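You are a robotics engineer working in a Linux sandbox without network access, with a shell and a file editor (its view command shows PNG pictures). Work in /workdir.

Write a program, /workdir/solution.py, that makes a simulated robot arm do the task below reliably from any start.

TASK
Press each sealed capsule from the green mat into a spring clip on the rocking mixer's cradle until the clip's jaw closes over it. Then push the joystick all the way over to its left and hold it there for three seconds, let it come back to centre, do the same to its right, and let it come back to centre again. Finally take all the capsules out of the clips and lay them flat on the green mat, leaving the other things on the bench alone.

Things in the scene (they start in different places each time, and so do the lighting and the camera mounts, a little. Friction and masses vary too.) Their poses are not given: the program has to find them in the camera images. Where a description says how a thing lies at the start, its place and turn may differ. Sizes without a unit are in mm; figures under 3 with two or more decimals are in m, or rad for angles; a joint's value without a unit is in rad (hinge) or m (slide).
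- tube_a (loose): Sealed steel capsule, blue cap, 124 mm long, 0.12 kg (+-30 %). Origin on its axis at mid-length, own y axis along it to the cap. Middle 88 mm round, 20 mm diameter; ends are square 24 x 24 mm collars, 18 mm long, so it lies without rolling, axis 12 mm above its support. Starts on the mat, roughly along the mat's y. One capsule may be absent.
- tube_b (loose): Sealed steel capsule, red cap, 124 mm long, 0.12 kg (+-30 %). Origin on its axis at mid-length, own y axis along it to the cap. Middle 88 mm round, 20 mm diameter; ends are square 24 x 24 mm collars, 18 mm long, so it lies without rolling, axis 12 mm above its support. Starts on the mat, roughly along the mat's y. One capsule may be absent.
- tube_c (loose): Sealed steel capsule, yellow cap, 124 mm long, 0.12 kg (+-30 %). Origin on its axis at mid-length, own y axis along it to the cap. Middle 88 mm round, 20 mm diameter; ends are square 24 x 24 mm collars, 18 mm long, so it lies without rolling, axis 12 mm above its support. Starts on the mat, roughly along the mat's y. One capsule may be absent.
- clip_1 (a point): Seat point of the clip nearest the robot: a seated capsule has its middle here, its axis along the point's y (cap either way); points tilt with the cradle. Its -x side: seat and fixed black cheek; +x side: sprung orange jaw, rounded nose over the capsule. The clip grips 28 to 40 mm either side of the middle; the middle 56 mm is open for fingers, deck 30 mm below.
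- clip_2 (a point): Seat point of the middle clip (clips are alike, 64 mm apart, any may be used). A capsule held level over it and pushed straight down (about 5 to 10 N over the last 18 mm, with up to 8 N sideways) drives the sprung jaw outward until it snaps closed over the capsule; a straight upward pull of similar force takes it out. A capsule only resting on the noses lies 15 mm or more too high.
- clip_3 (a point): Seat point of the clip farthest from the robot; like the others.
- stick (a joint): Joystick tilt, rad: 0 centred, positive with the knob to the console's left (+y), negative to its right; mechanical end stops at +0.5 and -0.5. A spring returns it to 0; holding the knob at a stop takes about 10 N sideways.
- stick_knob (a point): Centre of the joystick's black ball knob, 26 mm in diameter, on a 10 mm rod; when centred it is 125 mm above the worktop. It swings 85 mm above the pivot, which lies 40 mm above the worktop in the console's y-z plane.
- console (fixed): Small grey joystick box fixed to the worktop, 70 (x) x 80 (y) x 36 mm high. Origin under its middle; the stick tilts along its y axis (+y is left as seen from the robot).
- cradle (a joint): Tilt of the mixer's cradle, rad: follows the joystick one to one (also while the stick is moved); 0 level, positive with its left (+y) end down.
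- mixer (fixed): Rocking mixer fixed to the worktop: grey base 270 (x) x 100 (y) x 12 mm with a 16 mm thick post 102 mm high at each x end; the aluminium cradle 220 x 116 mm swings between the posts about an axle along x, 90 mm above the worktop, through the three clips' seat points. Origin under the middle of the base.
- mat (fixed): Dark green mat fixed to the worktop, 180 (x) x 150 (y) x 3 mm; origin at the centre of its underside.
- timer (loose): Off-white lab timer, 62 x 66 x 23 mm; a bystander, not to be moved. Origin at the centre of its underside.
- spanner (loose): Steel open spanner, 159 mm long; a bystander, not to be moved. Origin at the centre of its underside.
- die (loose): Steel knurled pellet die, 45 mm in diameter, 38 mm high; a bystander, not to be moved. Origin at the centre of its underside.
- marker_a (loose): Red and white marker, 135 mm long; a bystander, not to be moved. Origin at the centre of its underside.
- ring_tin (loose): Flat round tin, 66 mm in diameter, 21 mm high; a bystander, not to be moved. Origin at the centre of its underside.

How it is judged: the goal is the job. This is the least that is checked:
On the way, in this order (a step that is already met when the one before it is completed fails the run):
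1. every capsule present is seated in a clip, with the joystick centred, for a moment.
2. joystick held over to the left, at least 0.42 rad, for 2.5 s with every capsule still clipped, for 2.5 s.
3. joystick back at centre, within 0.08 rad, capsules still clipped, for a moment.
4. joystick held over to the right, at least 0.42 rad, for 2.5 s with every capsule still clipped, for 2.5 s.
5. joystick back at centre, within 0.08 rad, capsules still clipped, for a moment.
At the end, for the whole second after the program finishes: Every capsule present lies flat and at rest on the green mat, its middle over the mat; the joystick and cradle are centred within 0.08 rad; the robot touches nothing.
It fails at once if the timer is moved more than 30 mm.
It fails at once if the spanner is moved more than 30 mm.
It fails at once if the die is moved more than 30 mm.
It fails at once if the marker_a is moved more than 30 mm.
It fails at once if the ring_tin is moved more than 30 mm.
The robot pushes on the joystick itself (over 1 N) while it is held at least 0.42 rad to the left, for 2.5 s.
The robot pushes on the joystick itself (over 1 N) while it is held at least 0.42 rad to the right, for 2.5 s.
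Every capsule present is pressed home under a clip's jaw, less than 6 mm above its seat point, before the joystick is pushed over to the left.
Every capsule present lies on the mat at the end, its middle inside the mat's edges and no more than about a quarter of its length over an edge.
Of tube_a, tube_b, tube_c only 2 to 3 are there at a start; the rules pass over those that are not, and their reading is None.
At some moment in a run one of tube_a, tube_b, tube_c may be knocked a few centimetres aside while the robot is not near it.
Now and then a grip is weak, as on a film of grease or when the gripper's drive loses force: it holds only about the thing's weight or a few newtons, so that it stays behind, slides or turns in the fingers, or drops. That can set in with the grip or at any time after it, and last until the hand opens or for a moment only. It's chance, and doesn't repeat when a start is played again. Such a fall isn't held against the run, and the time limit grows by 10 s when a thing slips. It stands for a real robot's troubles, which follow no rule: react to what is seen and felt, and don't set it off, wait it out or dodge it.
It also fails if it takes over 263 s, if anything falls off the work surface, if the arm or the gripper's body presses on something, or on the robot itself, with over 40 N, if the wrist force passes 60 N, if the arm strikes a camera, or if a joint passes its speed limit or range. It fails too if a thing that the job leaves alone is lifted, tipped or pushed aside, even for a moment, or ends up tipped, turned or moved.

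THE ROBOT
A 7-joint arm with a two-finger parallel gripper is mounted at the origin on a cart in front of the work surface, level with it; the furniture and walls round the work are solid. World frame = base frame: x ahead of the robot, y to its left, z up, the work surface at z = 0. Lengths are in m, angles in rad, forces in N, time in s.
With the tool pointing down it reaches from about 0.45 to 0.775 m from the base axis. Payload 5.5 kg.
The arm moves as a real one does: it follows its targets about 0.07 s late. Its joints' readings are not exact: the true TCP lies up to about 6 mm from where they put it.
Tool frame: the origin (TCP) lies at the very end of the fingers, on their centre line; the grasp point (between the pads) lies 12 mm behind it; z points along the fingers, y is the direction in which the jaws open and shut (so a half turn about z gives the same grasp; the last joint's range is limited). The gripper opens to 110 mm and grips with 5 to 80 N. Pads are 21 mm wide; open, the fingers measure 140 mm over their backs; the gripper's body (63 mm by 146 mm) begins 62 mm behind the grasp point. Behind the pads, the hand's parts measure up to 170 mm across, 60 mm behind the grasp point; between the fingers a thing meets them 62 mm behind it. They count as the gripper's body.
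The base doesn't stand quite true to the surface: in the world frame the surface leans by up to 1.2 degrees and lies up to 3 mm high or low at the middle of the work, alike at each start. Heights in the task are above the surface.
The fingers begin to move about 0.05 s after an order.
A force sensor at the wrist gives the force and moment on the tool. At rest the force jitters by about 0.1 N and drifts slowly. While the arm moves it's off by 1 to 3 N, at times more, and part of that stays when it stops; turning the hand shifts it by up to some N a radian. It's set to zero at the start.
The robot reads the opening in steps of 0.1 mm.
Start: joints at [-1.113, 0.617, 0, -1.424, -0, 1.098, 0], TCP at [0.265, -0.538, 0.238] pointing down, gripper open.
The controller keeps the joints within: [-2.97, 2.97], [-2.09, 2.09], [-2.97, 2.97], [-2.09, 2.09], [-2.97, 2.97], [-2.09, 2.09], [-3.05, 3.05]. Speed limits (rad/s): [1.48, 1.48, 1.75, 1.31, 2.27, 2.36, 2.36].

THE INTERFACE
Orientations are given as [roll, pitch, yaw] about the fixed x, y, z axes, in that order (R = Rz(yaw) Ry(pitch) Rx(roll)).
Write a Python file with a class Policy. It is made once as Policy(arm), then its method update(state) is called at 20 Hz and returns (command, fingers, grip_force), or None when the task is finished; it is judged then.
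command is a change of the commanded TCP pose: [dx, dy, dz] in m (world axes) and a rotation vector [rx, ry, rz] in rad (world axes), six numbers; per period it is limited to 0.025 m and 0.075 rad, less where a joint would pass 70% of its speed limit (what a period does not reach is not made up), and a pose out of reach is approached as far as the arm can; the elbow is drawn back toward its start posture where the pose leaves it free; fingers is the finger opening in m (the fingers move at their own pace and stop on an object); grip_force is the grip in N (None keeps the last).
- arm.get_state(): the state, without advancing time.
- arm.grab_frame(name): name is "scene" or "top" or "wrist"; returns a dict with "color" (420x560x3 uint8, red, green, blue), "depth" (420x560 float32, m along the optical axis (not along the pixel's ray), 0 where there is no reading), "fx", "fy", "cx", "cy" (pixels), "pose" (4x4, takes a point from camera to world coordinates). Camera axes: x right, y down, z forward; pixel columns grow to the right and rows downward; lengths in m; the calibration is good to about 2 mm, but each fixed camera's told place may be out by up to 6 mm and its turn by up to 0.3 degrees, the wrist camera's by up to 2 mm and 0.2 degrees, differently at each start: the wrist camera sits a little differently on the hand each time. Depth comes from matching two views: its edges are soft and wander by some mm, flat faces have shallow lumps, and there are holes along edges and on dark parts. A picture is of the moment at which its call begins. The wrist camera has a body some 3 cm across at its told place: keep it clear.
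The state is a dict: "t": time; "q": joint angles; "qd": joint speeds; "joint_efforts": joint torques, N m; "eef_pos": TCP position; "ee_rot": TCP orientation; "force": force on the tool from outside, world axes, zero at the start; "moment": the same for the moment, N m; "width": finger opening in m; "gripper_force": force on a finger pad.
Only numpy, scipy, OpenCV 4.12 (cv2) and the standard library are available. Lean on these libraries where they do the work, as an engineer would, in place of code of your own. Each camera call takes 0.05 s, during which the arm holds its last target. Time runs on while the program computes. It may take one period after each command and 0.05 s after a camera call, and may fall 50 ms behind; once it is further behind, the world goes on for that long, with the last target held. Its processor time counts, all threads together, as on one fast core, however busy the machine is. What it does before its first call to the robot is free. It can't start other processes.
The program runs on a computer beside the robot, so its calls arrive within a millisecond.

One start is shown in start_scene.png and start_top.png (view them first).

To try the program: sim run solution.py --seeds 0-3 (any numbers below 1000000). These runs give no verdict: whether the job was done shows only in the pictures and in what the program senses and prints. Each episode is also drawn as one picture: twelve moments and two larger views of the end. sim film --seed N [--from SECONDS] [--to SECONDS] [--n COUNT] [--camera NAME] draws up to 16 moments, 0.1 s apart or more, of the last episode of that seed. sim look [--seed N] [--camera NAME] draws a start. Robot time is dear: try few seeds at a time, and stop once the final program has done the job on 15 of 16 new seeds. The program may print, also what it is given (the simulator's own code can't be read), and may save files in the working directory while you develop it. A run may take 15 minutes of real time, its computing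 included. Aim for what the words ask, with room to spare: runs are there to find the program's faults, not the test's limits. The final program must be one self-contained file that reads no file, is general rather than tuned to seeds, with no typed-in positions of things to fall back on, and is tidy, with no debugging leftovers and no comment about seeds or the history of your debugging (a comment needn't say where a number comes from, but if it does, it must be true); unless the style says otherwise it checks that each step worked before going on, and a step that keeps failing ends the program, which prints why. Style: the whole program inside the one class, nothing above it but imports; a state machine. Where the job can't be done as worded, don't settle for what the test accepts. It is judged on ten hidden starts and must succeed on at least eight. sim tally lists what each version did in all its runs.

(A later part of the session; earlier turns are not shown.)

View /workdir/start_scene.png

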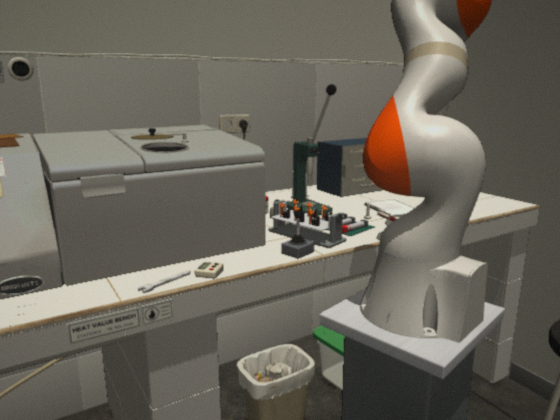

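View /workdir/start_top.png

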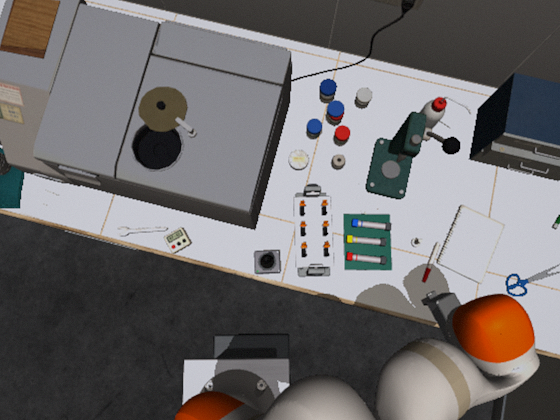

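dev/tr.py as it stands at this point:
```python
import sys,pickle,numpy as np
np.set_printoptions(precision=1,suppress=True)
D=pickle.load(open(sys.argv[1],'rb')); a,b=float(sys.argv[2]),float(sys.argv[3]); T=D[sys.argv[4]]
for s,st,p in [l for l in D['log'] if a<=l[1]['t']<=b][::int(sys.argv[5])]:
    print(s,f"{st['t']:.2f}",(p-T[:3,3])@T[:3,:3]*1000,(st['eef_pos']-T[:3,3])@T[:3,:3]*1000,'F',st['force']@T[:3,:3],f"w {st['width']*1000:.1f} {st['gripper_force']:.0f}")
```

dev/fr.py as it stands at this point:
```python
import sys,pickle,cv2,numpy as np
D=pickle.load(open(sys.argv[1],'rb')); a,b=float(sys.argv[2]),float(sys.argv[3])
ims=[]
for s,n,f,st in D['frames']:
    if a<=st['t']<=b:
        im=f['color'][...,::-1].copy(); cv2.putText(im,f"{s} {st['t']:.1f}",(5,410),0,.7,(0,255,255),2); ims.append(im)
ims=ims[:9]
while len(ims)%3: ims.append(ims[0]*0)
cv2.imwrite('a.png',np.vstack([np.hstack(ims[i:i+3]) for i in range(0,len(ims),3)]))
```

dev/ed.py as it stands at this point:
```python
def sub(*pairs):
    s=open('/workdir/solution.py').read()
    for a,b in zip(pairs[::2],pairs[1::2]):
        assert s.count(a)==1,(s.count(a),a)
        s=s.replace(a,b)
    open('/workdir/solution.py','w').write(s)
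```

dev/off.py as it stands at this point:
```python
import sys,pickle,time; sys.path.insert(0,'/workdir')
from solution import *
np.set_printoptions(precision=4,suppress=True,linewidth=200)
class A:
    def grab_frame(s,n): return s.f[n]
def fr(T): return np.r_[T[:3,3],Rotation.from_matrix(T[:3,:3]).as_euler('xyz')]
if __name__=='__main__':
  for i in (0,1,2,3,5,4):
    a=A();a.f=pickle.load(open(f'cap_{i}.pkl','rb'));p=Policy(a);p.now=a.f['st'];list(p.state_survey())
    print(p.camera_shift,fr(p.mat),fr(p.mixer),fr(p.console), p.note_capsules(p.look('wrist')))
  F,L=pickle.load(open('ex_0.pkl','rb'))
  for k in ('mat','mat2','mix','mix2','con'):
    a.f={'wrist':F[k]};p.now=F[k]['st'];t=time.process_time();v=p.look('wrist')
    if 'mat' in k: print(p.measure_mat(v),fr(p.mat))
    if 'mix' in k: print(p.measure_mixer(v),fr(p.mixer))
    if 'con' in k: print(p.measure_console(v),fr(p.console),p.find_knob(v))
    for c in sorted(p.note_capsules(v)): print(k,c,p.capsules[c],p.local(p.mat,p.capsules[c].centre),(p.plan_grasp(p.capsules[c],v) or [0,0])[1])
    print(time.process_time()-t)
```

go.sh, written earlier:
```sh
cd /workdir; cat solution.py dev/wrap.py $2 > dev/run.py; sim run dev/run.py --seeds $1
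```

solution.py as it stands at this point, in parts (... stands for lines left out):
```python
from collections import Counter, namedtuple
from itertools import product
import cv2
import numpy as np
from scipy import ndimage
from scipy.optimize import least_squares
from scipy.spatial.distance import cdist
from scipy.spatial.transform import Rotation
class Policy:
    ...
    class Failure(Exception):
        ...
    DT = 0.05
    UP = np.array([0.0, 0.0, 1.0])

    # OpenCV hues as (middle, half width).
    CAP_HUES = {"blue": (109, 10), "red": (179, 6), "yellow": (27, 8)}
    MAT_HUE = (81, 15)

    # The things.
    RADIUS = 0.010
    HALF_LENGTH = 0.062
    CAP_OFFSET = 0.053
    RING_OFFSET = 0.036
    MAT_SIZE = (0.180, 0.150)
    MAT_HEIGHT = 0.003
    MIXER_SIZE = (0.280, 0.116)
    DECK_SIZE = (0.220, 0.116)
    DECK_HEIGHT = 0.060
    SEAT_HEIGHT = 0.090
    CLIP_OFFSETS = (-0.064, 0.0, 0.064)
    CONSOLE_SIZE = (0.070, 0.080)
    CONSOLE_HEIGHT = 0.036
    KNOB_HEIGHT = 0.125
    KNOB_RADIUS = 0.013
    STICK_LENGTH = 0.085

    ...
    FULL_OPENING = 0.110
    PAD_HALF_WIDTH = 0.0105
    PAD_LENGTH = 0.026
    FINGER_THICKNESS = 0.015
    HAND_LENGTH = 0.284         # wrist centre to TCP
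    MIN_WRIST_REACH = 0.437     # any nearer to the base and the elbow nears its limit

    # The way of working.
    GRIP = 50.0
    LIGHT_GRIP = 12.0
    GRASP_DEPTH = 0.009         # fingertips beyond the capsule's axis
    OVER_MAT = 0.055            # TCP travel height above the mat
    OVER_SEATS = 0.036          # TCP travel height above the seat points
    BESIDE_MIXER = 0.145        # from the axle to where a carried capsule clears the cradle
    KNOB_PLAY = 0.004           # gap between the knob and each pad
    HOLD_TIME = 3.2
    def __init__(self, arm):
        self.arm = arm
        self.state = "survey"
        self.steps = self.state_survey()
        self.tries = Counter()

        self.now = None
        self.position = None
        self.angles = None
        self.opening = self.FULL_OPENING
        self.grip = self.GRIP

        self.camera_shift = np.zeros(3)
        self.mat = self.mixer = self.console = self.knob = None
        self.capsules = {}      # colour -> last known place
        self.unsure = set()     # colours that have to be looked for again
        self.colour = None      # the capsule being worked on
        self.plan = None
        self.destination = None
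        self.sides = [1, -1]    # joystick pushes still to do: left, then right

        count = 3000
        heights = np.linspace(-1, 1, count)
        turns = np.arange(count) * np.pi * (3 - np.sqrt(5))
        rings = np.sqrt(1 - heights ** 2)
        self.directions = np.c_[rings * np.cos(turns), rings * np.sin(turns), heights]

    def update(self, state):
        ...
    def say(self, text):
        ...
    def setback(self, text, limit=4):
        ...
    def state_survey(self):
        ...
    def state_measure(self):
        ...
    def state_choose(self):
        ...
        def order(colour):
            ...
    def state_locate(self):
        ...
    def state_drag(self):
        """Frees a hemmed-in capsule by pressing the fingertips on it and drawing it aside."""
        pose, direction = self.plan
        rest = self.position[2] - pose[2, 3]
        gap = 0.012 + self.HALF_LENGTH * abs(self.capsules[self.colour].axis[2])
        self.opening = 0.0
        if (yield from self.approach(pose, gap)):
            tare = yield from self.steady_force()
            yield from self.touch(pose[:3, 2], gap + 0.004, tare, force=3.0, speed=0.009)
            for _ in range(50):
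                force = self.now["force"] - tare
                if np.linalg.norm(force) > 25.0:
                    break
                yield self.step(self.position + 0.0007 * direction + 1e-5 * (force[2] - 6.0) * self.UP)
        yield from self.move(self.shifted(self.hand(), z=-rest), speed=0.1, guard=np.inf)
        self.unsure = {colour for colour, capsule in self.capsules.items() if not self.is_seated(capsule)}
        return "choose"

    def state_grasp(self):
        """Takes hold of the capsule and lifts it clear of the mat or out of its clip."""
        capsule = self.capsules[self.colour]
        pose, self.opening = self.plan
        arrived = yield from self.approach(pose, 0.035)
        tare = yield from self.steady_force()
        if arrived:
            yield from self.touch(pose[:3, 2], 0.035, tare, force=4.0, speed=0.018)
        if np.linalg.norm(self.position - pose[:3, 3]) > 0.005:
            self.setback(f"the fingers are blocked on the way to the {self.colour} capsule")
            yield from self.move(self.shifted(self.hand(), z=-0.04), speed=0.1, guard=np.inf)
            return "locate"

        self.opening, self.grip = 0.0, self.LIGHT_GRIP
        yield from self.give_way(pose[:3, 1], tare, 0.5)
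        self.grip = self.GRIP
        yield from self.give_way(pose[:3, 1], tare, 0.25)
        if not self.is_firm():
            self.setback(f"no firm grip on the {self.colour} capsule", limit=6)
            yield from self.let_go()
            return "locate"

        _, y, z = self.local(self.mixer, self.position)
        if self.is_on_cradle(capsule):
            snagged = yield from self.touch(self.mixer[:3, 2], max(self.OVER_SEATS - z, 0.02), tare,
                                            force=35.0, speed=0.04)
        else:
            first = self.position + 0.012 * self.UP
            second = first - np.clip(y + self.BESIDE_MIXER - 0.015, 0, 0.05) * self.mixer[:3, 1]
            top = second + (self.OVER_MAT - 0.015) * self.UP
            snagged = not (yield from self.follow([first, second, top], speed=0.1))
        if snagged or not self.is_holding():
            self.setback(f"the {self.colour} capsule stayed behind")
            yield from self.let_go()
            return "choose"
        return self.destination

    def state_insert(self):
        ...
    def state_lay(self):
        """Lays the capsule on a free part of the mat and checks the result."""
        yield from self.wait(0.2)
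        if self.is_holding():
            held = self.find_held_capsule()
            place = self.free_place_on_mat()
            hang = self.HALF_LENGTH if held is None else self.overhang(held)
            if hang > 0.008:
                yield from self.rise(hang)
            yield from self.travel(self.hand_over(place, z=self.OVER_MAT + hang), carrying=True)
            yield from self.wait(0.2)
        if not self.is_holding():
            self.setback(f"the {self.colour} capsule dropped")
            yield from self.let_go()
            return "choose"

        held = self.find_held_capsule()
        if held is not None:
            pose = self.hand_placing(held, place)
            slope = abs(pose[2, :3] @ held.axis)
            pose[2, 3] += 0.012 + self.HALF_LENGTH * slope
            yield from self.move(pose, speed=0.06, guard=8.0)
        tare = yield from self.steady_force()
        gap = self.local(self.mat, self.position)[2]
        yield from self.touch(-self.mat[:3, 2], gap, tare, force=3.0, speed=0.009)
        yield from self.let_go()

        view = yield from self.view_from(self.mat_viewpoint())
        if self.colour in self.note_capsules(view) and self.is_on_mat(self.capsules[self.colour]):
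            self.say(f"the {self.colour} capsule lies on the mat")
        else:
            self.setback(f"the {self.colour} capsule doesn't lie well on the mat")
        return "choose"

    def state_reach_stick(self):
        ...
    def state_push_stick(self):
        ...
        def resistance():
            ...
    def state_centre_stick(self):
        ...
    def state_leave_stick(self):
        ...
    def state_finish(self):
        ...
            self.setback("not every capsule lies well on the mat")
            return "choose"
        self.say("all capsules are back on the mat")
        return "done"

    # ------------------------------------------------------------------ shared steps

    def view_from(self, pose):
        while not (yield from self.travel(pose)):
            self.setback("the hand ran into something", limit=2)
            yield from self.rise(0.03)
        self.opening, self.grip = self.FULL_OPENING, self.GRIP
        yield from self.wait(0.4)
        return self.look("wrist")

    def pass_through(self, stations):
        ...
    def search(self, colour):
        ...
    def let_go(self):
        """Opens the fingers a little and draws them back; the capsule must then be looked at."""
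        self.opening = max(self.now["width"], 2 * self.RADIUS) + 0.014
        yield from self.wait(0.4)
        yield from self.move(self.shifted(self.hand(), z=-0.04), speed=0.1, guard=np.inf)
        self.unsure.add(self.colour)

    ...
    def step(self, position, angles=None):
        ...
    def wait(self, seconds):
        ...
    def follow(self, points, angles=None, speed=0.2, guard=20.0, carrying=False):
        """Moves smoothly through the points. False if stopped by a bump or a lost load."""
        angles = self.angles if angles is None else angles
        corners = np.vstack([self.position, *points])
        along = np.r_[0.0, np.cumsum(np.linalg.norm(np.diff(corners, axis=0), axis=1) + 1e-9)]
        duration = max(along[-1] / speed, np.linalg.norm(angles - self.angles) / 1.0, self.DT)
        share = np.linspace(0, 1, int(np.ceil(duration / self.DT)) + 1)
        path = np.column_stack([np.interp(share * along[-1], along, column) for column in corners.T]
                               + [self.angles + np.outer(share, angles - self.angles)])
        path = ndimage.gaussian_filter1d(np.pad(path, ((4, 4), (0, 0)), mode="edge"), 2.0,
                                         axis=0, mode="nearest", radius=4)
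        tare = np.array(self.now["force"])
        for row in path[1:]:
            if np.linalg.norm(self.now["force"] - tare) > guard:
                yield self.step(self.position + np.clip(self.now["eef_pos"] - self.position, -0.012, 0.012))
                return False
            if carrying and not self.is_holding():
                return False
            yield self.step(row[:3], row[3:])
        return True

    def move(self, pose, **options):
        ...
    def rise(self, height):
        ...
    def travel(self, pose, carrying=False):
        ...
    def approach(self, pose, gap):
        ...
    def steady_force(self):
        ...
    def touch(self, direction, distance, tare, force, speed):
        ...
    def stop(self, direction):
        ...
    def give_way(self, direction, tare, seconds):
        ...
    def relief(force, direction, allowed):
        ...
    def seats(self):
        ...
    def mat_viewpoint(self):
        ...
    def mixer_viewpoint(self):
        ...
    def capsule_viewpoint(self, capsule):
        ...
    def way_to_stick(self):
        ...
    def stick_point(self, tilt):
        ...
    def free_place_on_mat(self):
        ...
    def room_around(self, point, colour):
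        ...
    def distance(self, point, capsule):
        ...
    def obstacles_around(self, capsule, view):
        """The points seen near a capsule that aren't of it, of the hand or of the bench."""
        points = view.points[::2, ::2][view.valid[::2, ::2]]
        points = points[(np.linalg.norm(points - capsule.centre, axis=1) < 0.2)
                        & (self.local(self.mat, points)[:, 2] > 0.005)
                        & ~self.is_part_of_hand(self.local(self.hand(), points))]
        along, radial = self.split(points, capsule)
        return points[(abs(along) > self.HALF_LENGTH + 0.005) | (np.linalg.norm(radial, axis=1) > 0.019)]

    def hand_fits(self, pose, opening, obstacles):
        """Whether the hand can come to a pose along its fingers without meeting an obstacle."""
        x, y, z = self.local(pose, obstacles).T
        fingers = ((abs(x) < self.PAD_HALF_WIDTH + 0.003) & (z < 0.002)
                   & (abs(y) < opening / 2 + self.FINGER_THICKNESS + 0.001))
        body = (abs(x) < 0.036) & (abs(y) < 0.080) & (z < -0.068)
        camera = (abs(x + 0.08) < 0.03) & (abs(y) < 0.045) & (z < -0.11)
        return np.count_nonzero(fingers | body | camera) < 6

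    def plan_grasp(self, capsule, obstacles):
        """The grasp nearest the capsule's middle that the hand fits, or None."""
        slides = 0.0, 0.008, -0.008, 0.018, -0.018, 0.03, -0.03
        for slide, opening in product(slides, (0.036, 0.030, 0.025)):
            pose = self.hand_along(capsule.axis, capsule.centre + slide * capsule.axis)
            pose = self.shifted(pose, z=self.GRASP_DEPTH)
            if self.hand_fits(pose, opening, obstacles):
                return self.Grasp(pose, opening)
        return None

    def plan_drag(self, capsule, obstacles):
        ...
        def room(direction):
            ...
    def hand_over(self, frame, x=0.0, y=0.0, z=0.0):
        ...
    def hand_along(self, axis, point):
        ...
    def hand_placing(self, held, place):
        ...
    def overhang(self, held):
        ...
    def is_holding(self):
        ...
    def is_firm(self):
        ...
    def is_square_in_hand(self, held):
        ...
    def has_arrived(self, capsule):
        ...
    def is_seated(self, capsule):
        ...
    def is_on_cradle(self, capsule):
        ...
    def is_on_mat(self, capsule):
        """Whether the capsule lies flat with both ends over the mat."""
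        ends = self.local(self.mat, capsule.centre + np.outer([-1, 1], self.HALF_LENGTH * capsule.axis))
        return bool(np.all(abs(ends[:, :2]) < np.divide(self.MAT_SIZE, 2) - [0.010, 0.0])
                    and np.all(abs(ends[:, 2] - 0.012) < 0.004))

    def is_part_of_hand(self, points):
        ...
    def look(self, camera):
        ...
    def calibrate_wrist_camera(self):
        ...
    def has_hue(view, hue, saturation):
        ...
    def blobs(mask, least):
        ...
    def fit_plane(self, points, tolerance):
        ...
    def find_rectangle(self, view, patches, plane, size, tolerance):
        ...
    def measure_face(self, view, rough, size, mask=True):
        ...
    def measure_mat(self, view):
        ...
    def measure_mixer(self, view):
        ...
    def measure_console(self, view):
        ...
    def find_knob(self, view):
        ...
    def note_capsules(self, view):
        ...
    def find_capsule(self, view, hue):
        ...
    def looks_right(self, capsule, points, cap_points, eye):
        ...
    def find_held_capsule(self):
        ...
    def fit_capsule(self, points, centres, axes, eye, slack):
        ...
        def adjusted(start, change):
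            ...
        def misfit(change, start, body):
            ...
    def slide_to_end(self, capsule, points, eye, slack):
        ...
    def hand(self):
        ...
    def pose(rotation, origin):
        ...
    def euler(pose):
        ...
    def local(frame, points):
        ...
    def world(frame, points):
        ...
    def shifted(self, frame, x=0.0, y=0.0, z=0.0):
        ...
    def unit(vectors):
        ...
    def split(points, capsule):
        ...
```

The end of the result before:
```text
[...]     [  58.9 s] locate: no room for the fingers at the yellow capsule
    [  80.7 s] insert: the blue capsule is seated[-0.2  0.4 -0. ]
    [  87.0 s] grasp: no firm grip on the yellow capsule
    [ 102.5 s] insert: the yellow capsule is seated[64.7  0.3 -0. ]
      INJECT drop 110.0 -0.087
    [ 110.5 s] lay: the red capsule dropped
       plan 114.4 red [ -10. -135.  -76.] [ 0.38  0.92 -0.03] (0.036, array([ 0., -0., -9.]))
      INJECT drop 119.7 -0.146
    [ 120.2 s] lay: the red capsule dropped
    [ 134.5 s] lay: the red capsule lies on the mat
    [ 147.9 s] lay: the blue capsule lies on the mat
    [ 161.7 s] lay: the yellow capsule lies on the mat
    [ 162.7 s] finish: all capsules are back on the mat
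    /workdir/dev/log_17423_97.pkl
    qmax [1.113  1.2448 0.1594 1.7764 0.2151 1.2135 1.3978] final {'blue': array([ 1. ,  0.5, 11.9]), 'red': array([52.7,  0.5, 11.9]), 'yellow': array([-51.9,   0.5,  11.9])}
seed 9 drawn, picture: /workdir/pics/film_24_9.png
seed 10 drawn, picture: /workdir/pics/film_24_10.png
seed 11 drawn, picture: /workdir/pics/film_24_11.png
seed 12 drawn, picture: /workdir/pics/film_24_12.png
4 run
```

```bash
cd /workdir/dev; python3 tr.py log_17287_68.pkl 17.5 22.4 mixer 5; python3 tr.py log_17329_52.pkl 45.5 46.8 mixer 3; python3 - <<'E'
import pickle,numpy as np,glob
for n in sorted(glob.glob('log_*')):
    L=pickle.load(open(n,'rb'))['log']; i=max(range(len(L)),key=lambda i:np.linalg.norm(L[i][1]['force'])); print(n,L[i][0],L[i][1]['t'],L[i][1]['force'])
    lim=np.array([1.48,1.48,1.75,1.31,2.27,2.36,2.36]); i=max(range(len(L)),key=lambda i:max(abs(L[i][1]['qd'])/lim)); print('  ',L[i][0],L[i][1]['t'],(L[i][1]['qd']/lim).round(2), 'end err',L[-1][2]-L[-1][1]['eef_pos'])
E
python3 fr.py log_17287_68.pkl 15 25; cp a.png b.png; python3 fr.py log_17329_52.pkl 39 50; python3 -c "
import cv2,numpy as np;cv2.imwrite('a.png',np.vstack([cv2.imread('b.png'),cv2.imread('a.png')]))"
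```

View /workdir/dev/a.png

```text
grasp 17.52 [-63.5 -44.4  89.6] [-63.5 -44.2  89.6] F [-0.2 -0.2  0. ] w 110.1 0
grasp 17.88 [-59.9 -54.2  89.7] [-62.3 -47.3  89.6] F [-0.5  1.   1.2] w 46.9 0
grasp 18.13 [-51.6 -77.3  89.8] [-55.2 -67.   89.8] F [-1.  -1.   0.2] w 36.1 0
grasp 18.38 [-45.4 -94.5  89.9] [-47.9 -87.2  89.8] F [ 0.  -1.6 -0.4] w 36.1 0
grasp 18.63 [-44.8 -96.   89.6] [-45.5 -94.1  89.7] F [-0.2 -0.3 -0.1] w 36.1 0
grasp 18.88 [-46.  -93.   81.8] [-45.9 -92.7  86.4] F [ 0.3 -0.4  0.9] w 36.1 0
grasp 19.13 [-48.  -87.7  68.3] [-47.7 -87.9  74.1] F [-0.1  0.2  0.7] w 36.1 0
grasp 19.38 [-49.9 -82.4  54.8] [-49.7 -82.7  60.6] F [-0.2 -0.1 -0.1] w 36.1 0
grasp 19.63 [-51.9 -77.2  41.3] [-51.7 -77.4  47.1] F [ 0.2 -0.5  0.1] w 36.1 0
grasp 19.88 [-53.9 -71.9  27.7] [-53.6 -72.1  33.5] F [-0.2 -0.9 -0.1] w 36.1 0
grasp 20.13 [-55.8 -66.8  14.5] [-55.6 -66.8  20. ] F [ 0.6 -0.2 -0.3] w 36.1 0
grasp 20.38 [-56.6 -64.5   8.9] [-57.1 -62.9   9.9] F [-0.  -0.5  0. ] w 36.1 0
grasp 20.63 [-56.6 -64.5   8.8] [-57.3 -62.4   8.8] F [ 0.  -0.5  0.1] w 36.1 0
grasp 20.88 [-57.1 -63.2   5.5] [-57.5 -61.9   7.2] F [-0.4 -0.6 -0. ] w 36.1 0
grasp 21.13 [-57.7 -61.6   1.3] [-58.1 -60.2   3.1] F [-0.2 -0.1  0.4] w 36.1 0
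grasp 21.38 [-58.3 -60.   -2.8] [-58.7 -58.6  -1.1] F [ 0.1 -0.6  0.2] w 36.1 0
grasp 21.63 [-58.9 -58.4  -6.9] [-59.3 -57.   -5.2] F [-0.1 -0.   0.1] w 36.1 0
grasp 21.88 [-59.5 -56.8 -11.1] [-59.9 -55.4  -9.3] F [-0.1  0.2  0.3] w 36.1 0
grasp 22.13 [-60.1 -55.2 -15.2] [-60.3 -54.1 -13.4] F [ 1.7 -4.2  2.3] w 36.1 2
grasp 22.38 [-59.6 -56.5 -11.2] [-60.4 -53.9 -14. ] F [ 2.1 -3.8  0.1] w 36.1 2
grasp 45.52 [-138.6  -47.5  -24.7] [-139.3  -47.9  -22.9] F [-0.6 -0.5 -0.1] w 36.1 0
grasp 45.67 [-137.7  -47.   -27.2] [-138.4  -47.4  -25.4] F [-0.7 -0.4  0.1] w 36.1 0
grasp 45.82 [-136.8  -46.5  -29.7] [-137.5  -46.9  -27.9] F [-0.5 -0.3 -0.3] w 36.1 0
grasp 45.97 [-135.9  -46.   -32.1] [-136.5  -46.4  -30.4] F [-0.2 -0.6 -0.1] w 36.1 0
grasp 46.12 [-134.9  -45.5  -34.6] [-135.6  -45.9  -32.8] F [-0.6 -0.6 -0.1] w 36.1 0
grasp 46.27 [-134.   -45.   -37.1] [-134.7  -45.4  -35.3] F [-1.1  0.2 -0. ] w 36.1 0
grasp 46.42 [-133.1  -44.5  -39.6] [-133.8  -44.9  -37.8] F [-1.1 -0.4 -0.5] w 36.1 0
grasp 46.57 [-132.9  -44.4  -39.9] [-132.9  -44.4  -40.3] F [-5.6 -1.6  5.5] w 36.1 3
grasp 46.72 [-133.5  -44.7  -38.4] [-133.2  -44.5  -39.9] F [-2.9 -0.9 -2.4] w 36.1 1
log_17287_68.pkl grasp 28.9167 [ 8.68359653 -2.61354903  2.56176573]
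   grasp 38.225 [-0.18  0.38  0.11  0.7   0.01  0.41 -0.27] end err [ 0.00222272 -0.0067049  -0.00159264]
log_17329_52.pkl grasp 62.65 [-8.02510477 -3.3588585   6.82380621]
   insert 36.3583 [ 0.27 -0.11 -0.07 -0.24  0.05 -0.05  0.4 ] end err [-6.57703636e-05 -9.62673740e-05  7.99747724e-04]
log_17390_94.pkl lay 94.0583 [-4.55014621  7.065223   44.96430798]
   lay 142.6667 [-0.11 -0.19  0.   -0.53 -0.   -0.18 -0.07] end err [ 1.09037980e-05 -5.66444883e-06 -2.94367353e-06]
log_17423_97.pkl lay 158.7917 [-5.50222036  6.12367933 31.21228113]
   insert 49.8 [ 0.58 -0.24 -0.25 -0.4  -0.2  -0.29  0.45] end err [ 1.02886613e-05 -7.87701384e-06 -3.17341907e-06]
```

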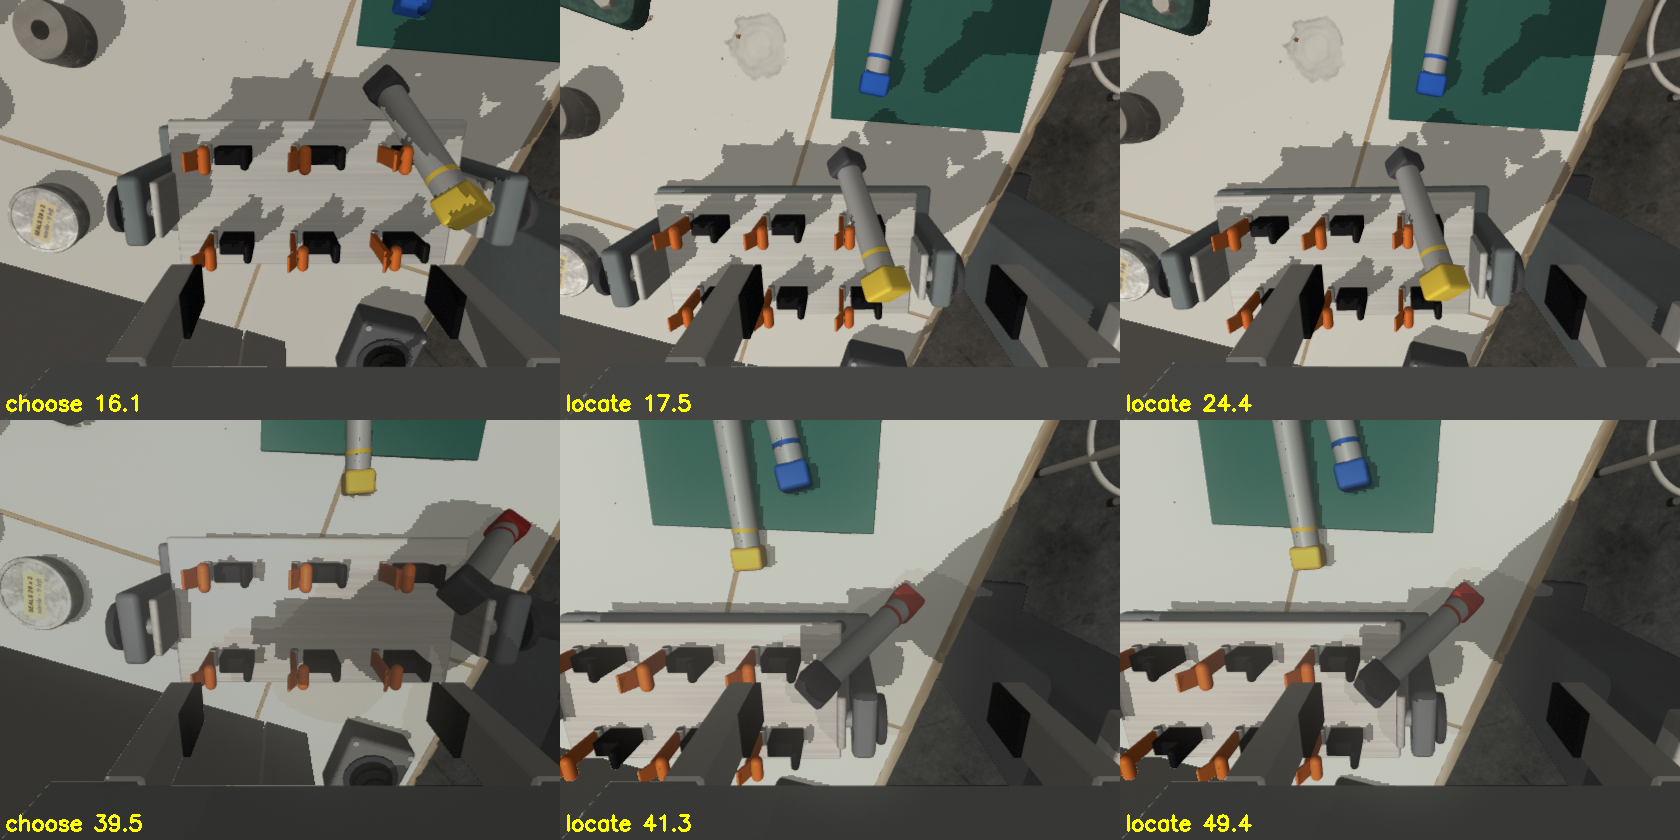

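```bash
cd /workdir/dev; python3 tr.py log_17390_94.pkl 93.6 94.5 mat 1; python3 tr.py log_17423_97.pkl 158.4 159.1 mat 1;python3 tr.py log_17423_97.pkl 131.1 131.8 mat 1
```

```text
lay 93.61 [52.  -0.3 20.5] [52.  -0.2 26.7] F [-0.1 -0.6 -1.2] w 19.2 50
lay 93.66 [52.  -0.3 17.6] [52.  -0.2 23.8] F [-0.1 -0.8 -0.7] w 19.2 50
lay 93.71 [52.  -0.3 14.7] [52.  -0.3 20.9] F [ 0.  -0.6 -1.7] w 19.2 50
lay 93.76 [52.  -0.4 11.9] [52.  -0.3 18. ] F [-0.1 -0.2 -1. ] w 19.2 50
lay 93.81 [52.  -0.4  9.3] [52.  -0.3 15.1] F [-0.3 -0.3 -1.2] w 19.2 50
lay 93.86 [52.  -0.4  7. ] [52.  -0.3 12.3] F [-0.2 -0.8 -0.9] w 19.2 50
lay 93.91 [52.  -0.4  5.3] [52.  -0.3  9.7] F [-0.2 -0.5 -1.5] w 19.2 50
lay 93.96 [52.1 -0.4  4.1] [52.  -0.3  7.4] F [ 0.1 -0.7 -1.5] w 19.2 50
lay 94.01 [52.1 -0.4  3.5] [52.  -0.3  5.6] F [-0.3 -0.7 -1.8] w 19.2 50
lay 94.06 [52.2 -0.5  4.9] [52.2 -0.5  4.9] F [-4.8  7.  44.9] w 19.2 50
lay 94.11 [52.2 -0.5  4.9] [52.6 -0.6  5. ] F [-3.   5.  32.4] w 19.2 50
lay 94.16 [52.2 -0.5  4.9] [52.6 -0.6  5.3] F [0.5 0.7 8.5] w 19.2 50
lay 94.21 [52.2 -0.5  4.9] [52.5 -0.6  5.3] F [1.1 0.3 7.5] w 19.2 50
lay 94.26 [52.2 -0.5  4.9] [52.5 -0.6  5.3] F [1.2 0.2 8.3] w 19.2 50
lay 94.31 [52.2 -0.5  4.9] [52.5 -0.6  5.3] F [1.3 0.2 8.5] w 19.2 50
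lay 94.36 [52.2 -0.5  4.5] [52.5 -0.6  5.3] F [1.2 0.3 8.6] w 19.2 50
lay 94.41 [52.2 -0.5  5.5] [52.6 -0.6  5.2] F [ 0.7  1.  13.4] w 19.2 50
lay 94.46 [52.2 -0.5  5.5] [52.6 -0.6  5.3] F [1.  0.2 9.2] w 19.2 50
lay 158.44 [-52.    0.1  14.7] [-52.    0.1  20.9] F [-0.9  0.5 -1.2] w 19.2 50
lay 158.49 [-52.    0.1  11.9] [-52.    0.1  18. ] F [ 0.1 -0.3 -1.3] w 19.2 50
lay 158.54 [-52.    0.1   9.3] [-52.    0.1  15.1] F [ 0.1  0.5 -1. ] w 19.2 50
lay 158.59 [-52.    0.1   7. ] [-52.    0.1  12.3] F [-0.2  0.3 -1. ] w 19.2 50
lay 158.64 [-52.    0.1   5.3] [-52.    0.1   9.7] F [-0.7  0.1 -0.8] w 19.2 50
lay 158.69 [-52.    0.1   4.1] [-52.    0.1   7.4] F [-0.2  0.4 -1.2] w 19.2 50
lay 158.74 [-52.    0.1   3.5] [-52.    0.2   5.6] F [-0.1  0.1 -1.6] w 19.2 50
lay 158.79 [-52.    0.1   4.6] [-52.    0.1   4.6] F [-5.5  6.3 31.2] w 19.2 50
lay 158.84 [-52.    0.1   4.6] [-51.7  -0.1   4.6] F [-3.2  5.1 26.1] w 19.2 50
lay 158.89 [-52.    0.1   4.6] [-51.7  -0.    4.9] F [-0.6  2.7 11. ] w 19.2 50
lay 158.94 [-52.    0.1   4.6] [-51.7  -0.    4.9] F [0.  1.9 9.4] w 19.2 50
lay 158.99 [-52.    0.1   4.6] [-51.7  -0.    4.9] F [0.1 1.7 9.5] w 19.2 50
lay 159.04 [-52.    0.1   4.6] [-51.7  -0.    4.9] F [0.1 1.8 9.7] w 19.2 50
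lay 159.09 [-52.    0.1   4.2] [-51.7  -0.    4.9] F [-0.   1.7  9.9] w 19.2 50
lay 131.12 [52.1 -0.4  5.4] [52.  -0.3  9.8] F [-0.6  0.7 -1.3] w 19.2 50
lay 131.17 [52.1 -0.4  4.2] [52.  -0.3  7.4] F [-0.3 -0.1 -2.2] w 19.2 50
lay 131.22 [52.1 -0.4  3.6] [52.  -0.3  5.6] F [-0.8  0.4 -2.1] w 19.2 50
lay 131.27 [52.1 -0.4  3.3] [52.  -0.3  4.4] F [-0.9  0.6 -1.8] w 19.2 50
lay 131.32 [52.1 -0.4  3.2] [52.  -0.3  3.6] F [-0.4  0.5 -1.3] w 19.2 50
lay 131.37 [52.1 -0.4  3.2] [52.  -0.3  3.3] F [-0.3  0.6 -1.3] w 19.2 50
lay 131.42 [52.1 -0.4  3.2] [52.  -0.3  3.1] F [-0.   0.5 -1.3] w 19.2 50
lay 131.47 [52.1 -0.4  3.2] [52.1 -0.3  3.1] F [-0.1  0.5 -1.1] w 19.2 50
lay 131.52 [52.1 -0.4  3.2] [52.1 -0.3  3.1] F [-0.2  0.5 -1.1] w 19.2 50
lay 131.57 [52.1 -0.4  3.2] [52.1 -0.3  3.2] F [-0.1  0.5 -1. ] w 19.2 50
lay 131.62 [52.1 -0.4  2.8] [52.1 -0.3  3.2] F [-0.1  0.5 -1. ] w 19.2 50
lay 131.67 [52.1 -0.4  2.4] [52.1 -0.3  3.1] F [-0.1  0.5 -0.8] w 19.2 50
lay 131.72 [52.1 -0.4  2. ] [52.1 -0.3  2.8] F [-0.1  0.2  0.7] w 19.2 50
lay 131.77 [52.1 -0.4  3. ] [52.2 -0.4  2.7] F [-2.   2.5 13.2] w 19.2 50
```

```bash
cd /workdir/dev; python3 - <<'E'
from ed import sub
sub('pose[2, 3] += 0.012 + self.HALF_LENGTH * slope','pose[2, 3] += self.AXIS_HEIGHT + self.HALF_LENGTH * slope + 0.009',
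'force=3.0, speed=0.009)\n        yield from self.let_go','force=3.0, speed=0.008)\n        yield from self.let_go',
'''    HALF_LENGTH = 0.062
''','''    AXIS_HEIGHT = 0.012
    HALF_LENGTH = 0.062
''',
'abs(ends[:, 2] - 0.012)','abs(ends[:, 2] - self.AXIS_HEIGHT)',
'CLIP_OFFSETS = (-0.064, 0.0, 0.064)','CLIP_OFFSETS = (0.0, 0.064, -0.064)     # in order of use: the one by the bench\'s edge last',
'''        return points[(abs(along) > self.HALF_LENGTH + 0.005) | (np.linalg.norm(radial, axis=1) > 0.019)]''',
'''        girth = np.where(abs(along) < 0.040, 0.0135, 0.019)
        return points[(abs(along) > self.HALF_LENGTH + 0.005) | (np.linalg.norm(radial, axis=1) > girth)]''',
'''                   & (abs(y) < opening / 2 + self.FINGER_THICKNESS + 0.001))''','''                   & (abs(y) >= min(opening / 2, self.RADIUS + 0.002))
                   & (abs(y) < opening / 2 + self.FINGER_THICKNESS + 0.001))''',
'''            if self.hand_fits(pose, opening, obstacles):
''','''            untried = all(np.linalg.norm(pose[:3, 3] - point) > 0.012 for point in self.blocked)
            if untried and self.hand_fits(pose, opening, obstacles):
''',
'''        self.plan = None
''','''        self.plan = None
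        self.blocked = []       # grasp points that the fingers couldn't reach
''',
'''on the way to the {self.colour} capsule")
''','''on the way to the {self.colour} capsule")
            self.blocked.append(pose[:3, 3])
''',
'''        self.opening, self.grip = 0.0, self.LIGHT_GRIP
''','''        self.blocked.clear()
        self.opening, self.grip = 0.0, self.LIGHT_GRIP
''',
'''        duration = max(along[-1] / speed, np.linalg.norm(angles - self.angles) / 1.0, self.DT)''',
'''        turning = np.linalg.norm((angles - self.angles) / self.TURN_SPEEDS)
        duration = max(np.hypot(along[-1] / speed, turning), self.DT)''',
'''    GRIP = 50.0
''','''    TURN_SPEEDS = (0.4, 0.4, 1.0)
    GRIP = 50.0
''',
'''        yield from self.wait(0.4)
        return self.look("wrist")''','''        yield from self.wait(0.4)
        # The controller drops what it can't do in a period, so take up the pose it has come to.
        self.position, self.angles = np.array(self.now["eef_pos"]), self.euler(self.hand())
        return self.look("wrist")''',
'''    def view_from(self, pose):
''','''    def view_from(self, pose):
        """Goes to a pose and takes a wrist picture with the fingers out of the way."""
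''')
E
cat > rp2.py <<'E'
from off import *
import glob
for nm in sorted(glob.glob('log_*')):
  D=pickle.load(open(nm,'rb'));a=A();p=Policy(a);p.mat,p.mixer,p.camera_shift=D['mat'],D['mixer'],D['shift']
  for s,n,f,st in D['frames'][2:]:
    if s!='locate': continue
    a.f={n:f};p.now=st;v=p.look(n);seen=p.note_capsules(v)
    c=min(seen,key=lambda c:np.linalg.norm(p.capsules[c].centre[:2]-st['eef_pos'][:2]));k=p.capsules[c];g=p.plan_grasp(k,p.obstacles_around(k,v))
    print(nm,round(st['t']),(p.local(p.mixer,k.centre)*1000).round(),g and (g.opening,(p.local(g.pose,k.centre)*1000).round()))
E
python3 rp2.py; rm log_*; sh go.sh 13-16 dev/drop.py
```

```text
log_17287_68.pkl 7 [-132. -173.  -75.] (0.036, array([ 0., -0., -9.]))
log_17287_68.pkl 18 [-64. -44.  -2.] (0.036, array([ 16.,  -0., -17.]))
log_17287_68.pkl 24 [-64. -44.  -2.] (0.036, array([ 16.,   0., -17.]))
log_17287_68.pkl 31 [-64. -44.  -2.] (0.036, array([ 16.,  -0., -17.]))
log_17287_68.pkl 37 [-64. -44.  -2.] (0.036, array([ 16.,   0., -17.]))
log_17287_68.pkl 44 [-64. -44.  -2.] (0.036, array([ 16.,   0., -17.]))
log_17329_52.pkl 7 [-107. -193.  -75.] (0.036, array([-0.,  0., -9.]))
log_17329_52.pkl 20 [-120. -159.  -76.] (0.036, array([ 0.,  0., -9.]))
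log_17329_52.pkl 30 [-119. -159.  -76.] (0.036, array([-0., -0., -9.]))
log_17329_52.pkl 41 [-128.  -42.  -35.] (0.036, array([  7.,  -0., -12.]))
log_17329_52.pkl 49 [-128.  -42.  -35.] (0.036, array([  8.,   0., -12.]))
log_17329_52.pkl 57 [-128.  -42.  -35.] (0.036, array([  8.,  -0., -12.]))
log_17329_52.pkl 65 [-128.  -42.  -35.] (0.036, array([  8.,   0., -12.]))
log_17329_52.pkl 73 [-128.  -42.  -35.] (0.036, array([  7.,  -0., -12.]))
log_17390_94.pkl 7 [-171. -156.  -74.] (0.036, array([ 0., -0., -9.]))
log_17390_94.pkl 18 [-68.  -6.   9.] (0.036, array([-0.,  0., -9.]))
log_17390_94.pkl 33 [-124. -155.  -75.] (0.036, array([ 0., -0., -9.]))
log_17390_94.pkl 46 [ -71. -150.  -75.] (0.036, array([-0.,  0., -9.]))
log_17390_94.pkl 61 [  32. -142.  -78.] (0.036, array([ 0., -0., -9.]))
log_17390_94.pkl 76 [-64.   0.   0.] (0.036, array([-0.,  0., -9.]))
log_17390_94.pkl 87 [ -73. -133.  -75.] (0.036, array([-0.,  0., -9.]))
log_17390_94.pkl 99 [-0. -0. -0.] (0.036, array([ 0., -0., -9.]))
log_17390_94.pkl 111 [  33. -131.  -78.] (0.036, array([-0., -0., -9.]))
log_17390_94.pkl 123 [ -10. -164.  -78.] (0.036, array([ 0., -0., -9.]))
log_17390_94.pkl 136 [64. -0. -0.] (0.036, array([ 0., -0., -9.]))
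log_17423_97.pkl 7 [ -83. -240.  -74.] (0.036, array([ 0., -0., -9.]))
log_17423_97.pkl 18 [-67. -26.   8.] (0.036, array([-18.,   0.,  -9.]))
log_17423_97.pkl 31 [ -81. -246.  -74.] (0.036, array([-0.,  0., -9.]))
log_17423_97.pkl 42 [-64. -46.  -4.] (0.036, array([18.,  0., -9.]))
log_17423_97.pkl 59 [  34. -245.  -75.] None
log_17423_97.pkl 68 [   9. -242.  -75.] (0.036, array([-0.,  0., -9.]))
log_17423_97.pkl 83 [  64. -243.  -75.] (0.036, array([ 0.,  0., -9.]))
log_17423_97.pkl 89 [  64. -243.  -75.] (0.036, array([-0.,  0., -9.]))
log_17423_97.pkl 104 [-64.  -0.   0.] (0.036, array([-0., -0., -9.]))
log_17423_97.pkl 114 [ -10. -135.  -76.] (0.036, array([ 0., -0., -9.]))
log_17423_97.pkl 124 [   1. -163.  -76.] (0.036, array([-0.,  0., -9.]))
log_17423_97.pkl 136 [-0. -0. -0.] (0.036, array([-0., -0., -9.]))
log_17423_97.pkl 150 [64. -0. -0.] (0.036, array([ 0., -0., -9.]))
seed 13: ran (228.82 s, 4.22 s of it while the program computed)
  peaks (forces smoothed over 0.04 s; joint_speed as a share of its limit): {'wrist_N': 25.55, 'joint_speed': 0.55}
  printed:
    [   4.6 s] measure: found capsules: blue, red, yellow
      INJECT drop 13.2 -0.119
       held 13.7 None
    [  13.7 s] insert: the red capsule slipped on the way to its clip
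    [  13.9 s] lay: the red capsule dropped
      INJECT drop 24.7 -0.109
       held 25.2 None
    [  25.2 s] insert: the blue capsule slipped on the way to its clip
    [  25.4 s] lay: the blue capsule dropped
       plan 29.4 red [ 39. -98. -77.] [-0.79  0.61  0.02] None
    [  29.4 s] locate: no room for the fingers at the red capsule
    [  64.2 s] insert: the yellow capsule is seated[-0.2 -0.3 -0.1]
       plan 66.2 blue [  14. -110.  -62.] [-0.48  0.85  0.23] (0.036, array([-30.,  -0.,  -9.]))
       held 72.2 (array([-29.8,  -0.1,  -8.9]), array([ 1.    , -0.0013, -0.005 ]))
    [  72.2 s] insert: the blue capsule sits badly in the fingers
       held 72.5 (array([-29.7,  -0.1,  -8.9]), array([ 1.    , -0.0017, -0.0052]))
       held 74.0 (array([-29.7,  -0. ,  -8.9]), array([ 1.    , -0.002 , -0.0045]))
    [  79.1 s] lay: the blue capsule lies on the mat
    [  93.8 s] insert: the blue capsule is seated[63.8  0.8 -0. ]
       plan 95.5 red [  32. -109.  -77.] [-0.7   0.71  0.01] None
    [  95.5 s] locate: no room for the fingers at the red capsule
       plan 105.6 red [  26. -117.  -77.] [-0.57  0.82  0.01] (0.036, array([ 0., -0., -9.]))
    [ 108.3 s] grasp: the fingers are blocked on the way to the red capsule
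       plan 110.6 red [  26. -116.  -77.] [-0.57  0.82  0.  ] (0.036, array([-18.,  -0.,  -9.]))
    [ 113.1 s] grasp: the fingers are blocked on the way to the red capsule
       plan 115.4 red [  26. -117.  -77.] [-0.57  0.82  0.01] (0.036, array([18., -0., -9.]))
       held 120.8 (array([17.8, -0.2, -8.9]), array([ 1.    , -0.003 ,  0.0049]))
    [ 120.8 s] insert: the red capsule sits badly in the fingers
       held 121.1 (array([17.6, -0.1, -9. ]), array([ 1.    , -0.0009,  0.003 ]))
       held 122.3 (array([17.7, -0.2, -8.9]), array([ 1.    , -0.0037,  0.0045]))
    [ 127.6 s] lay: the red capsule lies on the mat
    [ 142.2 s] insert: the red capsule is seated[-63.5  -0.4  -0.1]
      INJECT drop 149.5 -0.037
    [ 150.0 s] lay: the red capsule dropped
       plan 153.6 red [-127. -133.  -76.] [-0.67 -0.75 -0.03] (0.036, array([ 0., -0., -9.]))
    [ 166.1 s] lay: the red capsule lies on the mat
      INJECT drop 173.4 -0.037
    [ 173.9 s] lay: the yellow capsule dropped
       plan 178.1 yellow [  48. -112.  -63.] [-0.94  0.21  0.26] None
    [ 178.1 s] locate: no room for the fingers at the yellow capsule
       plan 188.5 yellow [  42. -138.  -64.] [-0.97 -0.1   0.24] (0.036, array([-0., -0., -9.]))
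    [ 193.6 s] grasp: the fingers are blocked on the way to the yellow capsule
       plan 196.8 yellow [  42. -138.  -64.] [-0.97 -0.1   0.24] (0.036, array([18., -0., -9.]))
       held 204.0 (array([17.1, -0.2, -8.9]), array([ 1.    , -0.0078, -0.0005]))
       held 206.4 (array([17.3, -0.3, -8.9]), array([ 1.    , -0.0071,  0.0034]))
    [ 211.7 s] lay: the yellow capsule lies on the mat
    [ 226.1 s] lay: the blue capsule lies on the mat
    [ 227.1 s] finish: all capsules are back on the mat
    /workdir/dev/log_18287_23.pkl
    qmax [1.113  1.3143 0.2604 1.6365 0.2531 1.4615 2.5947] final {'blue': array([-52.2,  -0.2,  11.9]), 'red': array([51.4, -0.2, 11.9]), 'yellow': array([ 0.6,  1.1, 11.9])}
seed 14: ran (174.48 s, 0.88 s of it while the program computed)
  peaks (forces smoothed over 0.04 s; joint_speed as a share of its limit): {'wrist_N': 24.4, 'joint_speed': 0.6}
  printed:
    [   4.4 s] measure: found capsules: red, yellow
      INJECT drop 14.3 -0.022
       held 14.8 None
    [  14.8 s] insert: the yellow capsule slipped on the way to its clip
    [  15.0 s] lay: the yellow capsule dropped
       plan 18.2 yellow [-2. -0.  6.] [-0.02  1.    0.01] (0.036, array([ 0., -0., -9.]))
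    [  30.1 s] insert: the yellow capsule is seated[-0.1  0.  -0.1]
       plan 32.6 red [ -93. -206.  -75.] [ 0.37  0.93 -0.  ] (0.036, array([ 0.,  0., -9.]))
      INJECT drop 39.0 -0.125
       held 39.5 None
    [  39.5 s] insert: the red capsule slipped on the way to its clip
    [  39.7 s] lay: the red capsule dropped
       plan 44.5 red [  65. -129.  -78.] [-0.4   0.92  0.  ] (0.036, array([-0.,  0., -9.]))
    [  48.5 s] grasp: no firm grip on the red capsule
       plan 51.0 red [  66. -129.  -78.] [-0.4   0.92  0.  ] (0.036, array([-0.,  0., -9.]))
    [  64.2 s] insert: the red capsule is seated[63.9  0.1 -0.1]
      INJECT drop 71.0 -0.047
    [  71.6 s] lay: the yellow capsule dropped
       plan 76.0 yellow [-77. -83. -78.] [-1.  0.  0.] None
    [  76.0 s] locate: no room for the fingers at the yellow capsule
       plan 87.0 yellow [ -78. -115.  -78.] [-1.  0.  0.] (0.036, array([-0.,  0., -9.]))
    [  90.4 s] grasp: the fingers are blocked on the way to the yellow capsule
       plan 93.6 yellow [ -78. -115.  -78.] [-1. -0. -0.] (0.036, array([18.,  0., -9.]))
       held 100.0 (array([18.5, -0.2, -8.2]), array([ 1.    , -0.0006,  0.0078]))
       held 102.3 (array([18.5, -0.2, -8.2]), array([ 0.9999, -0.0038,  0.0109]))
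    [ 107.8 s] lay: the yellow capsule lies on the mat
      INJECT drop 115.9 -0.067
    [ 116.4 s] lay: the red capsule dropped
       plan 121.4 red [  80. -119.  -78.] [-0.5   0.87  0.  ] (0.036, array([-0.,  0., -9.]))
    [ 125.9 s] grasp: the red capsule stayed behind
       plan 131.5 red [  79. -120.  -78.] [-0.51  0.86  0.  ] (0.036, array([ 0., -0., -9.]))
    [ 136.0 s] grasp: the red capsule stayed behind
       plan 141.7 red [  79. -120.  -78.] [-0.51  0.86  0.01] (0.036, array([-0.,  0., -9.]))
    [ 146.2 s] grasp: the red capsule stayed behind
       plan 151.8 red [  78. -120.  -78.] [-0.52  0.86  0.  ] (0.036, array([ 0., -0., -9.]))
    [ 155.9 s] grasp: no firm grip on the red capsule
       plan 158.5 red [  78. -120.  -78.] [-0.52  0.86  0.  ] (0.036, array([ 0., -0., -9.]))
    [ 163.0 s] grasp: the red capsule stayed behind
       plan 168.6 red [  77. -121.  -78.] [-0.52  0.86  0.  ] (0.036, array([-0.,  0., -9.]))
    [ 173.1 s] grasp: giving up: the red capsule stayed behind (5 times)
    /workdir/dev/log_18200_42.pkl
    qmax [1.113  1.2375 0.3498 1.5569 0.4133 1.2122 2.4045] final {'red': array([215.5,  73.4,   8.3]), 'yellow': array([30.7,  0.4, 11.8])}
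seed 15: stopped at 18.61 s: the arm or the gripper's body pressed on something with over 40 N (arm wrist2 on pellet_press_c31) (18.61 s, 0.33 s of it while the program computed)
  peaks (forces smoothed over 0.04 s; joint_speed as a share of its limit): {'wrist_N': 4.72, 'joint_speed': 0.55}
  printed:
    [   4.4 s] measure: found capsules: red, yellow
      INJECT drop 13.1 -0.067
       held 13.6 None
    [  13.6 s] insert: the red capsule slipped on the way to its clip
    [  13.8 s] lay: the red capsule dropped
       plan 17.3 red [ -1. -45.  -2.] [-0.19  0.62  0.76] (0.036, array([ 16.,   0., -17.]))
seed 16: ran (253.28 s, 1.73 s of it while the program computed)
  peaks (forces smoothed over 0.04 s; joint_speed as a share of its limit): {'wrist_N': 16.4, 'joint_speed': 0.46}
  printed:
    [   4.5 s] measure: found capsules: red, yellow
       plan 7.3 red [-154. -258.  -74.] [-0.59  0.81  0.01] (0.036, array([-0.,  0., -9.]))
      INJECT drop 14.3 -0.084
       held 14.8 None
    [  14.8 s] insert: the red capsule slipped on the way to its clip
    [  15.0 s] lay: the red capsule dropped
       plan 18.5 red [  2. -53. -11.] [-0.19  0.6   0.78] (0.025, array([  7.,   0., -13.]))
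       held 26.6 (array([  7.4,  -0.2, -10.7]), array([ 0.8642, -0.0127, -0.503 ]))
    [  26.6 s] insert: the red capsule sits badly in the fingers
       held 26.9 (array([  7.3,  -0.1, -10.7]), array([ 0.8643, -0.0096, -0.5028]))
       held 30.0 (array([  7.4,  -0.2, -10.7]), array([ 0.8649, -0.0106, -0.5019]))
    [  35.7 s] lay: the red capsule lies on the mat
      INJECT drop 43.4 -0.109
       held 43.9 None
    [  43.9 s] insert: the red capsule slipped on the way to its clip
    [  44.1 s] lay: the red capsule dropped
    [  62.0 s] insert: the yellow capsule is seated[ 0.6  1.  -0.1]
       plan 64.2 red [ -12. -124.  -78.] [-0.87  0.49  0.  ] (0.036, array([ 0., -0., -9.]))
    [  67.2 s] grasp: the fingers are blocked on the way to the red capsule
       plan 69.9 red [ -11. -124.  -78.] [-0.87  0.49  0.01] (0.036, array([-18.,   0.,  -9.]))
    [  72.8 s] grasp: the fingers are blocked on the way to the red capsule
       plan 75.5 red [ -11. -124.  -78.] [-0.87  0.49  0.01] (0.036, array([18.,  0., -9.]))
       held 81.2 (array([17.4, -0.1, -8.9]), array([ 1.    , -0.0065,  0.0012]))
    [  81.2 s] insert: the red capsule sits badly in the fingers
       held 81.5 (array([17.2, -0.1, -8.9]), array([ 1.    , -0.007 ,  0.0012]))
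       held 83.4 (array([17.2, -0.1, -8.9]), array([ 1.    , -0.0006,  0.0056]))
    [  88.8 s] lay: the red capsule lies on the mat
    [ 104.2 s] insert: the red capsule didn't seat[63.2  0.8  4.1]
       plan 105.5 red [63.  0.  4.] [0.02 1.   0.01] (0.036, array([ 0.,  0., -9.]))
       held 110.5 (array([-0.1, -0. , -2.4]), array([1.    , 0.0033, 0.0054]))
    [ 110.5 s] insert: the red capsule sits badly in the fingers
       held 110.8 (array([-0.1, -0. , -2.4]), array([1.    , 0.0011, 0.0042]))
       held 113.1 (array([-0. , -0.1, -2.4]), array([1.    , 0.0008, 0.0044]))
    [ 118.3 s] lay: the red capsule lies on the mat
    [ 133.1 s] insert: the red capsule is seated[64.9  1.   0. ]
      INJECT drop 140.5 -0.135
    [ 141.0 s] lay: the yellow capsule dropped
    [ 156.9 s] lay: the yellow capsule lies on the mat
      INJECT drop 165.0 -0.048
    [ 165.5 s] lay: the red capsule dropped
       plan 169.8 red [ 55. -70. -78.] [-0.99  0.14  0.  ] None
    [ 169.8 s] locate: no room for the fingers at the red capsule
       plan 186.1 red [ 55. -70. -78.] [-0.99  0.14  0.  ] None
    [ 186.1 s] locate: no room for the fingers at the red capsule
       plan 202.5 red [ 55. -70. -78.] [-0.99  0.15  0.01] None
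    [ 202.5 s] locate: no room for the fingers at the red capsule
       plan 218.8 red [ 55. -70. -78.] [-0.99  0.14  0.01] None
    [ 218.8 s] locate: no room for the fingers at the red capsule
       plan 235.2 red [ 55. -70. -78.] [-0.99  0.15  0.01] None
    [ 235.2 s] locate: no room for the fingers at the red capsule
       plan 251.6 red [ 56. -70. -78.] [-0.99  0.14  0.  ] None
    [ 251.6 s] locate: giving up: no room for the fingers at the red capsule (6 times)
    /workdir/dev/log_18280_6.pkl
    qmax [1.113  1.138  0.2469 1.7725 0.222  1.4373 1.3129] final {'red': array([186. , 166.4,   9. ]), 'yellow': array([30.3,  1.5, 11.9])}
seed 13 drawn, picture: /workdir/pics/film_28_13.png
seed 14 drawn, picture: /workdir/pics/film_28_14.png
seed 15 drawn, picture: /workdir/pics/film_28_15.png
seed 16 drawn, picture: /workdir/pics/film_28_16.png
4 run
```

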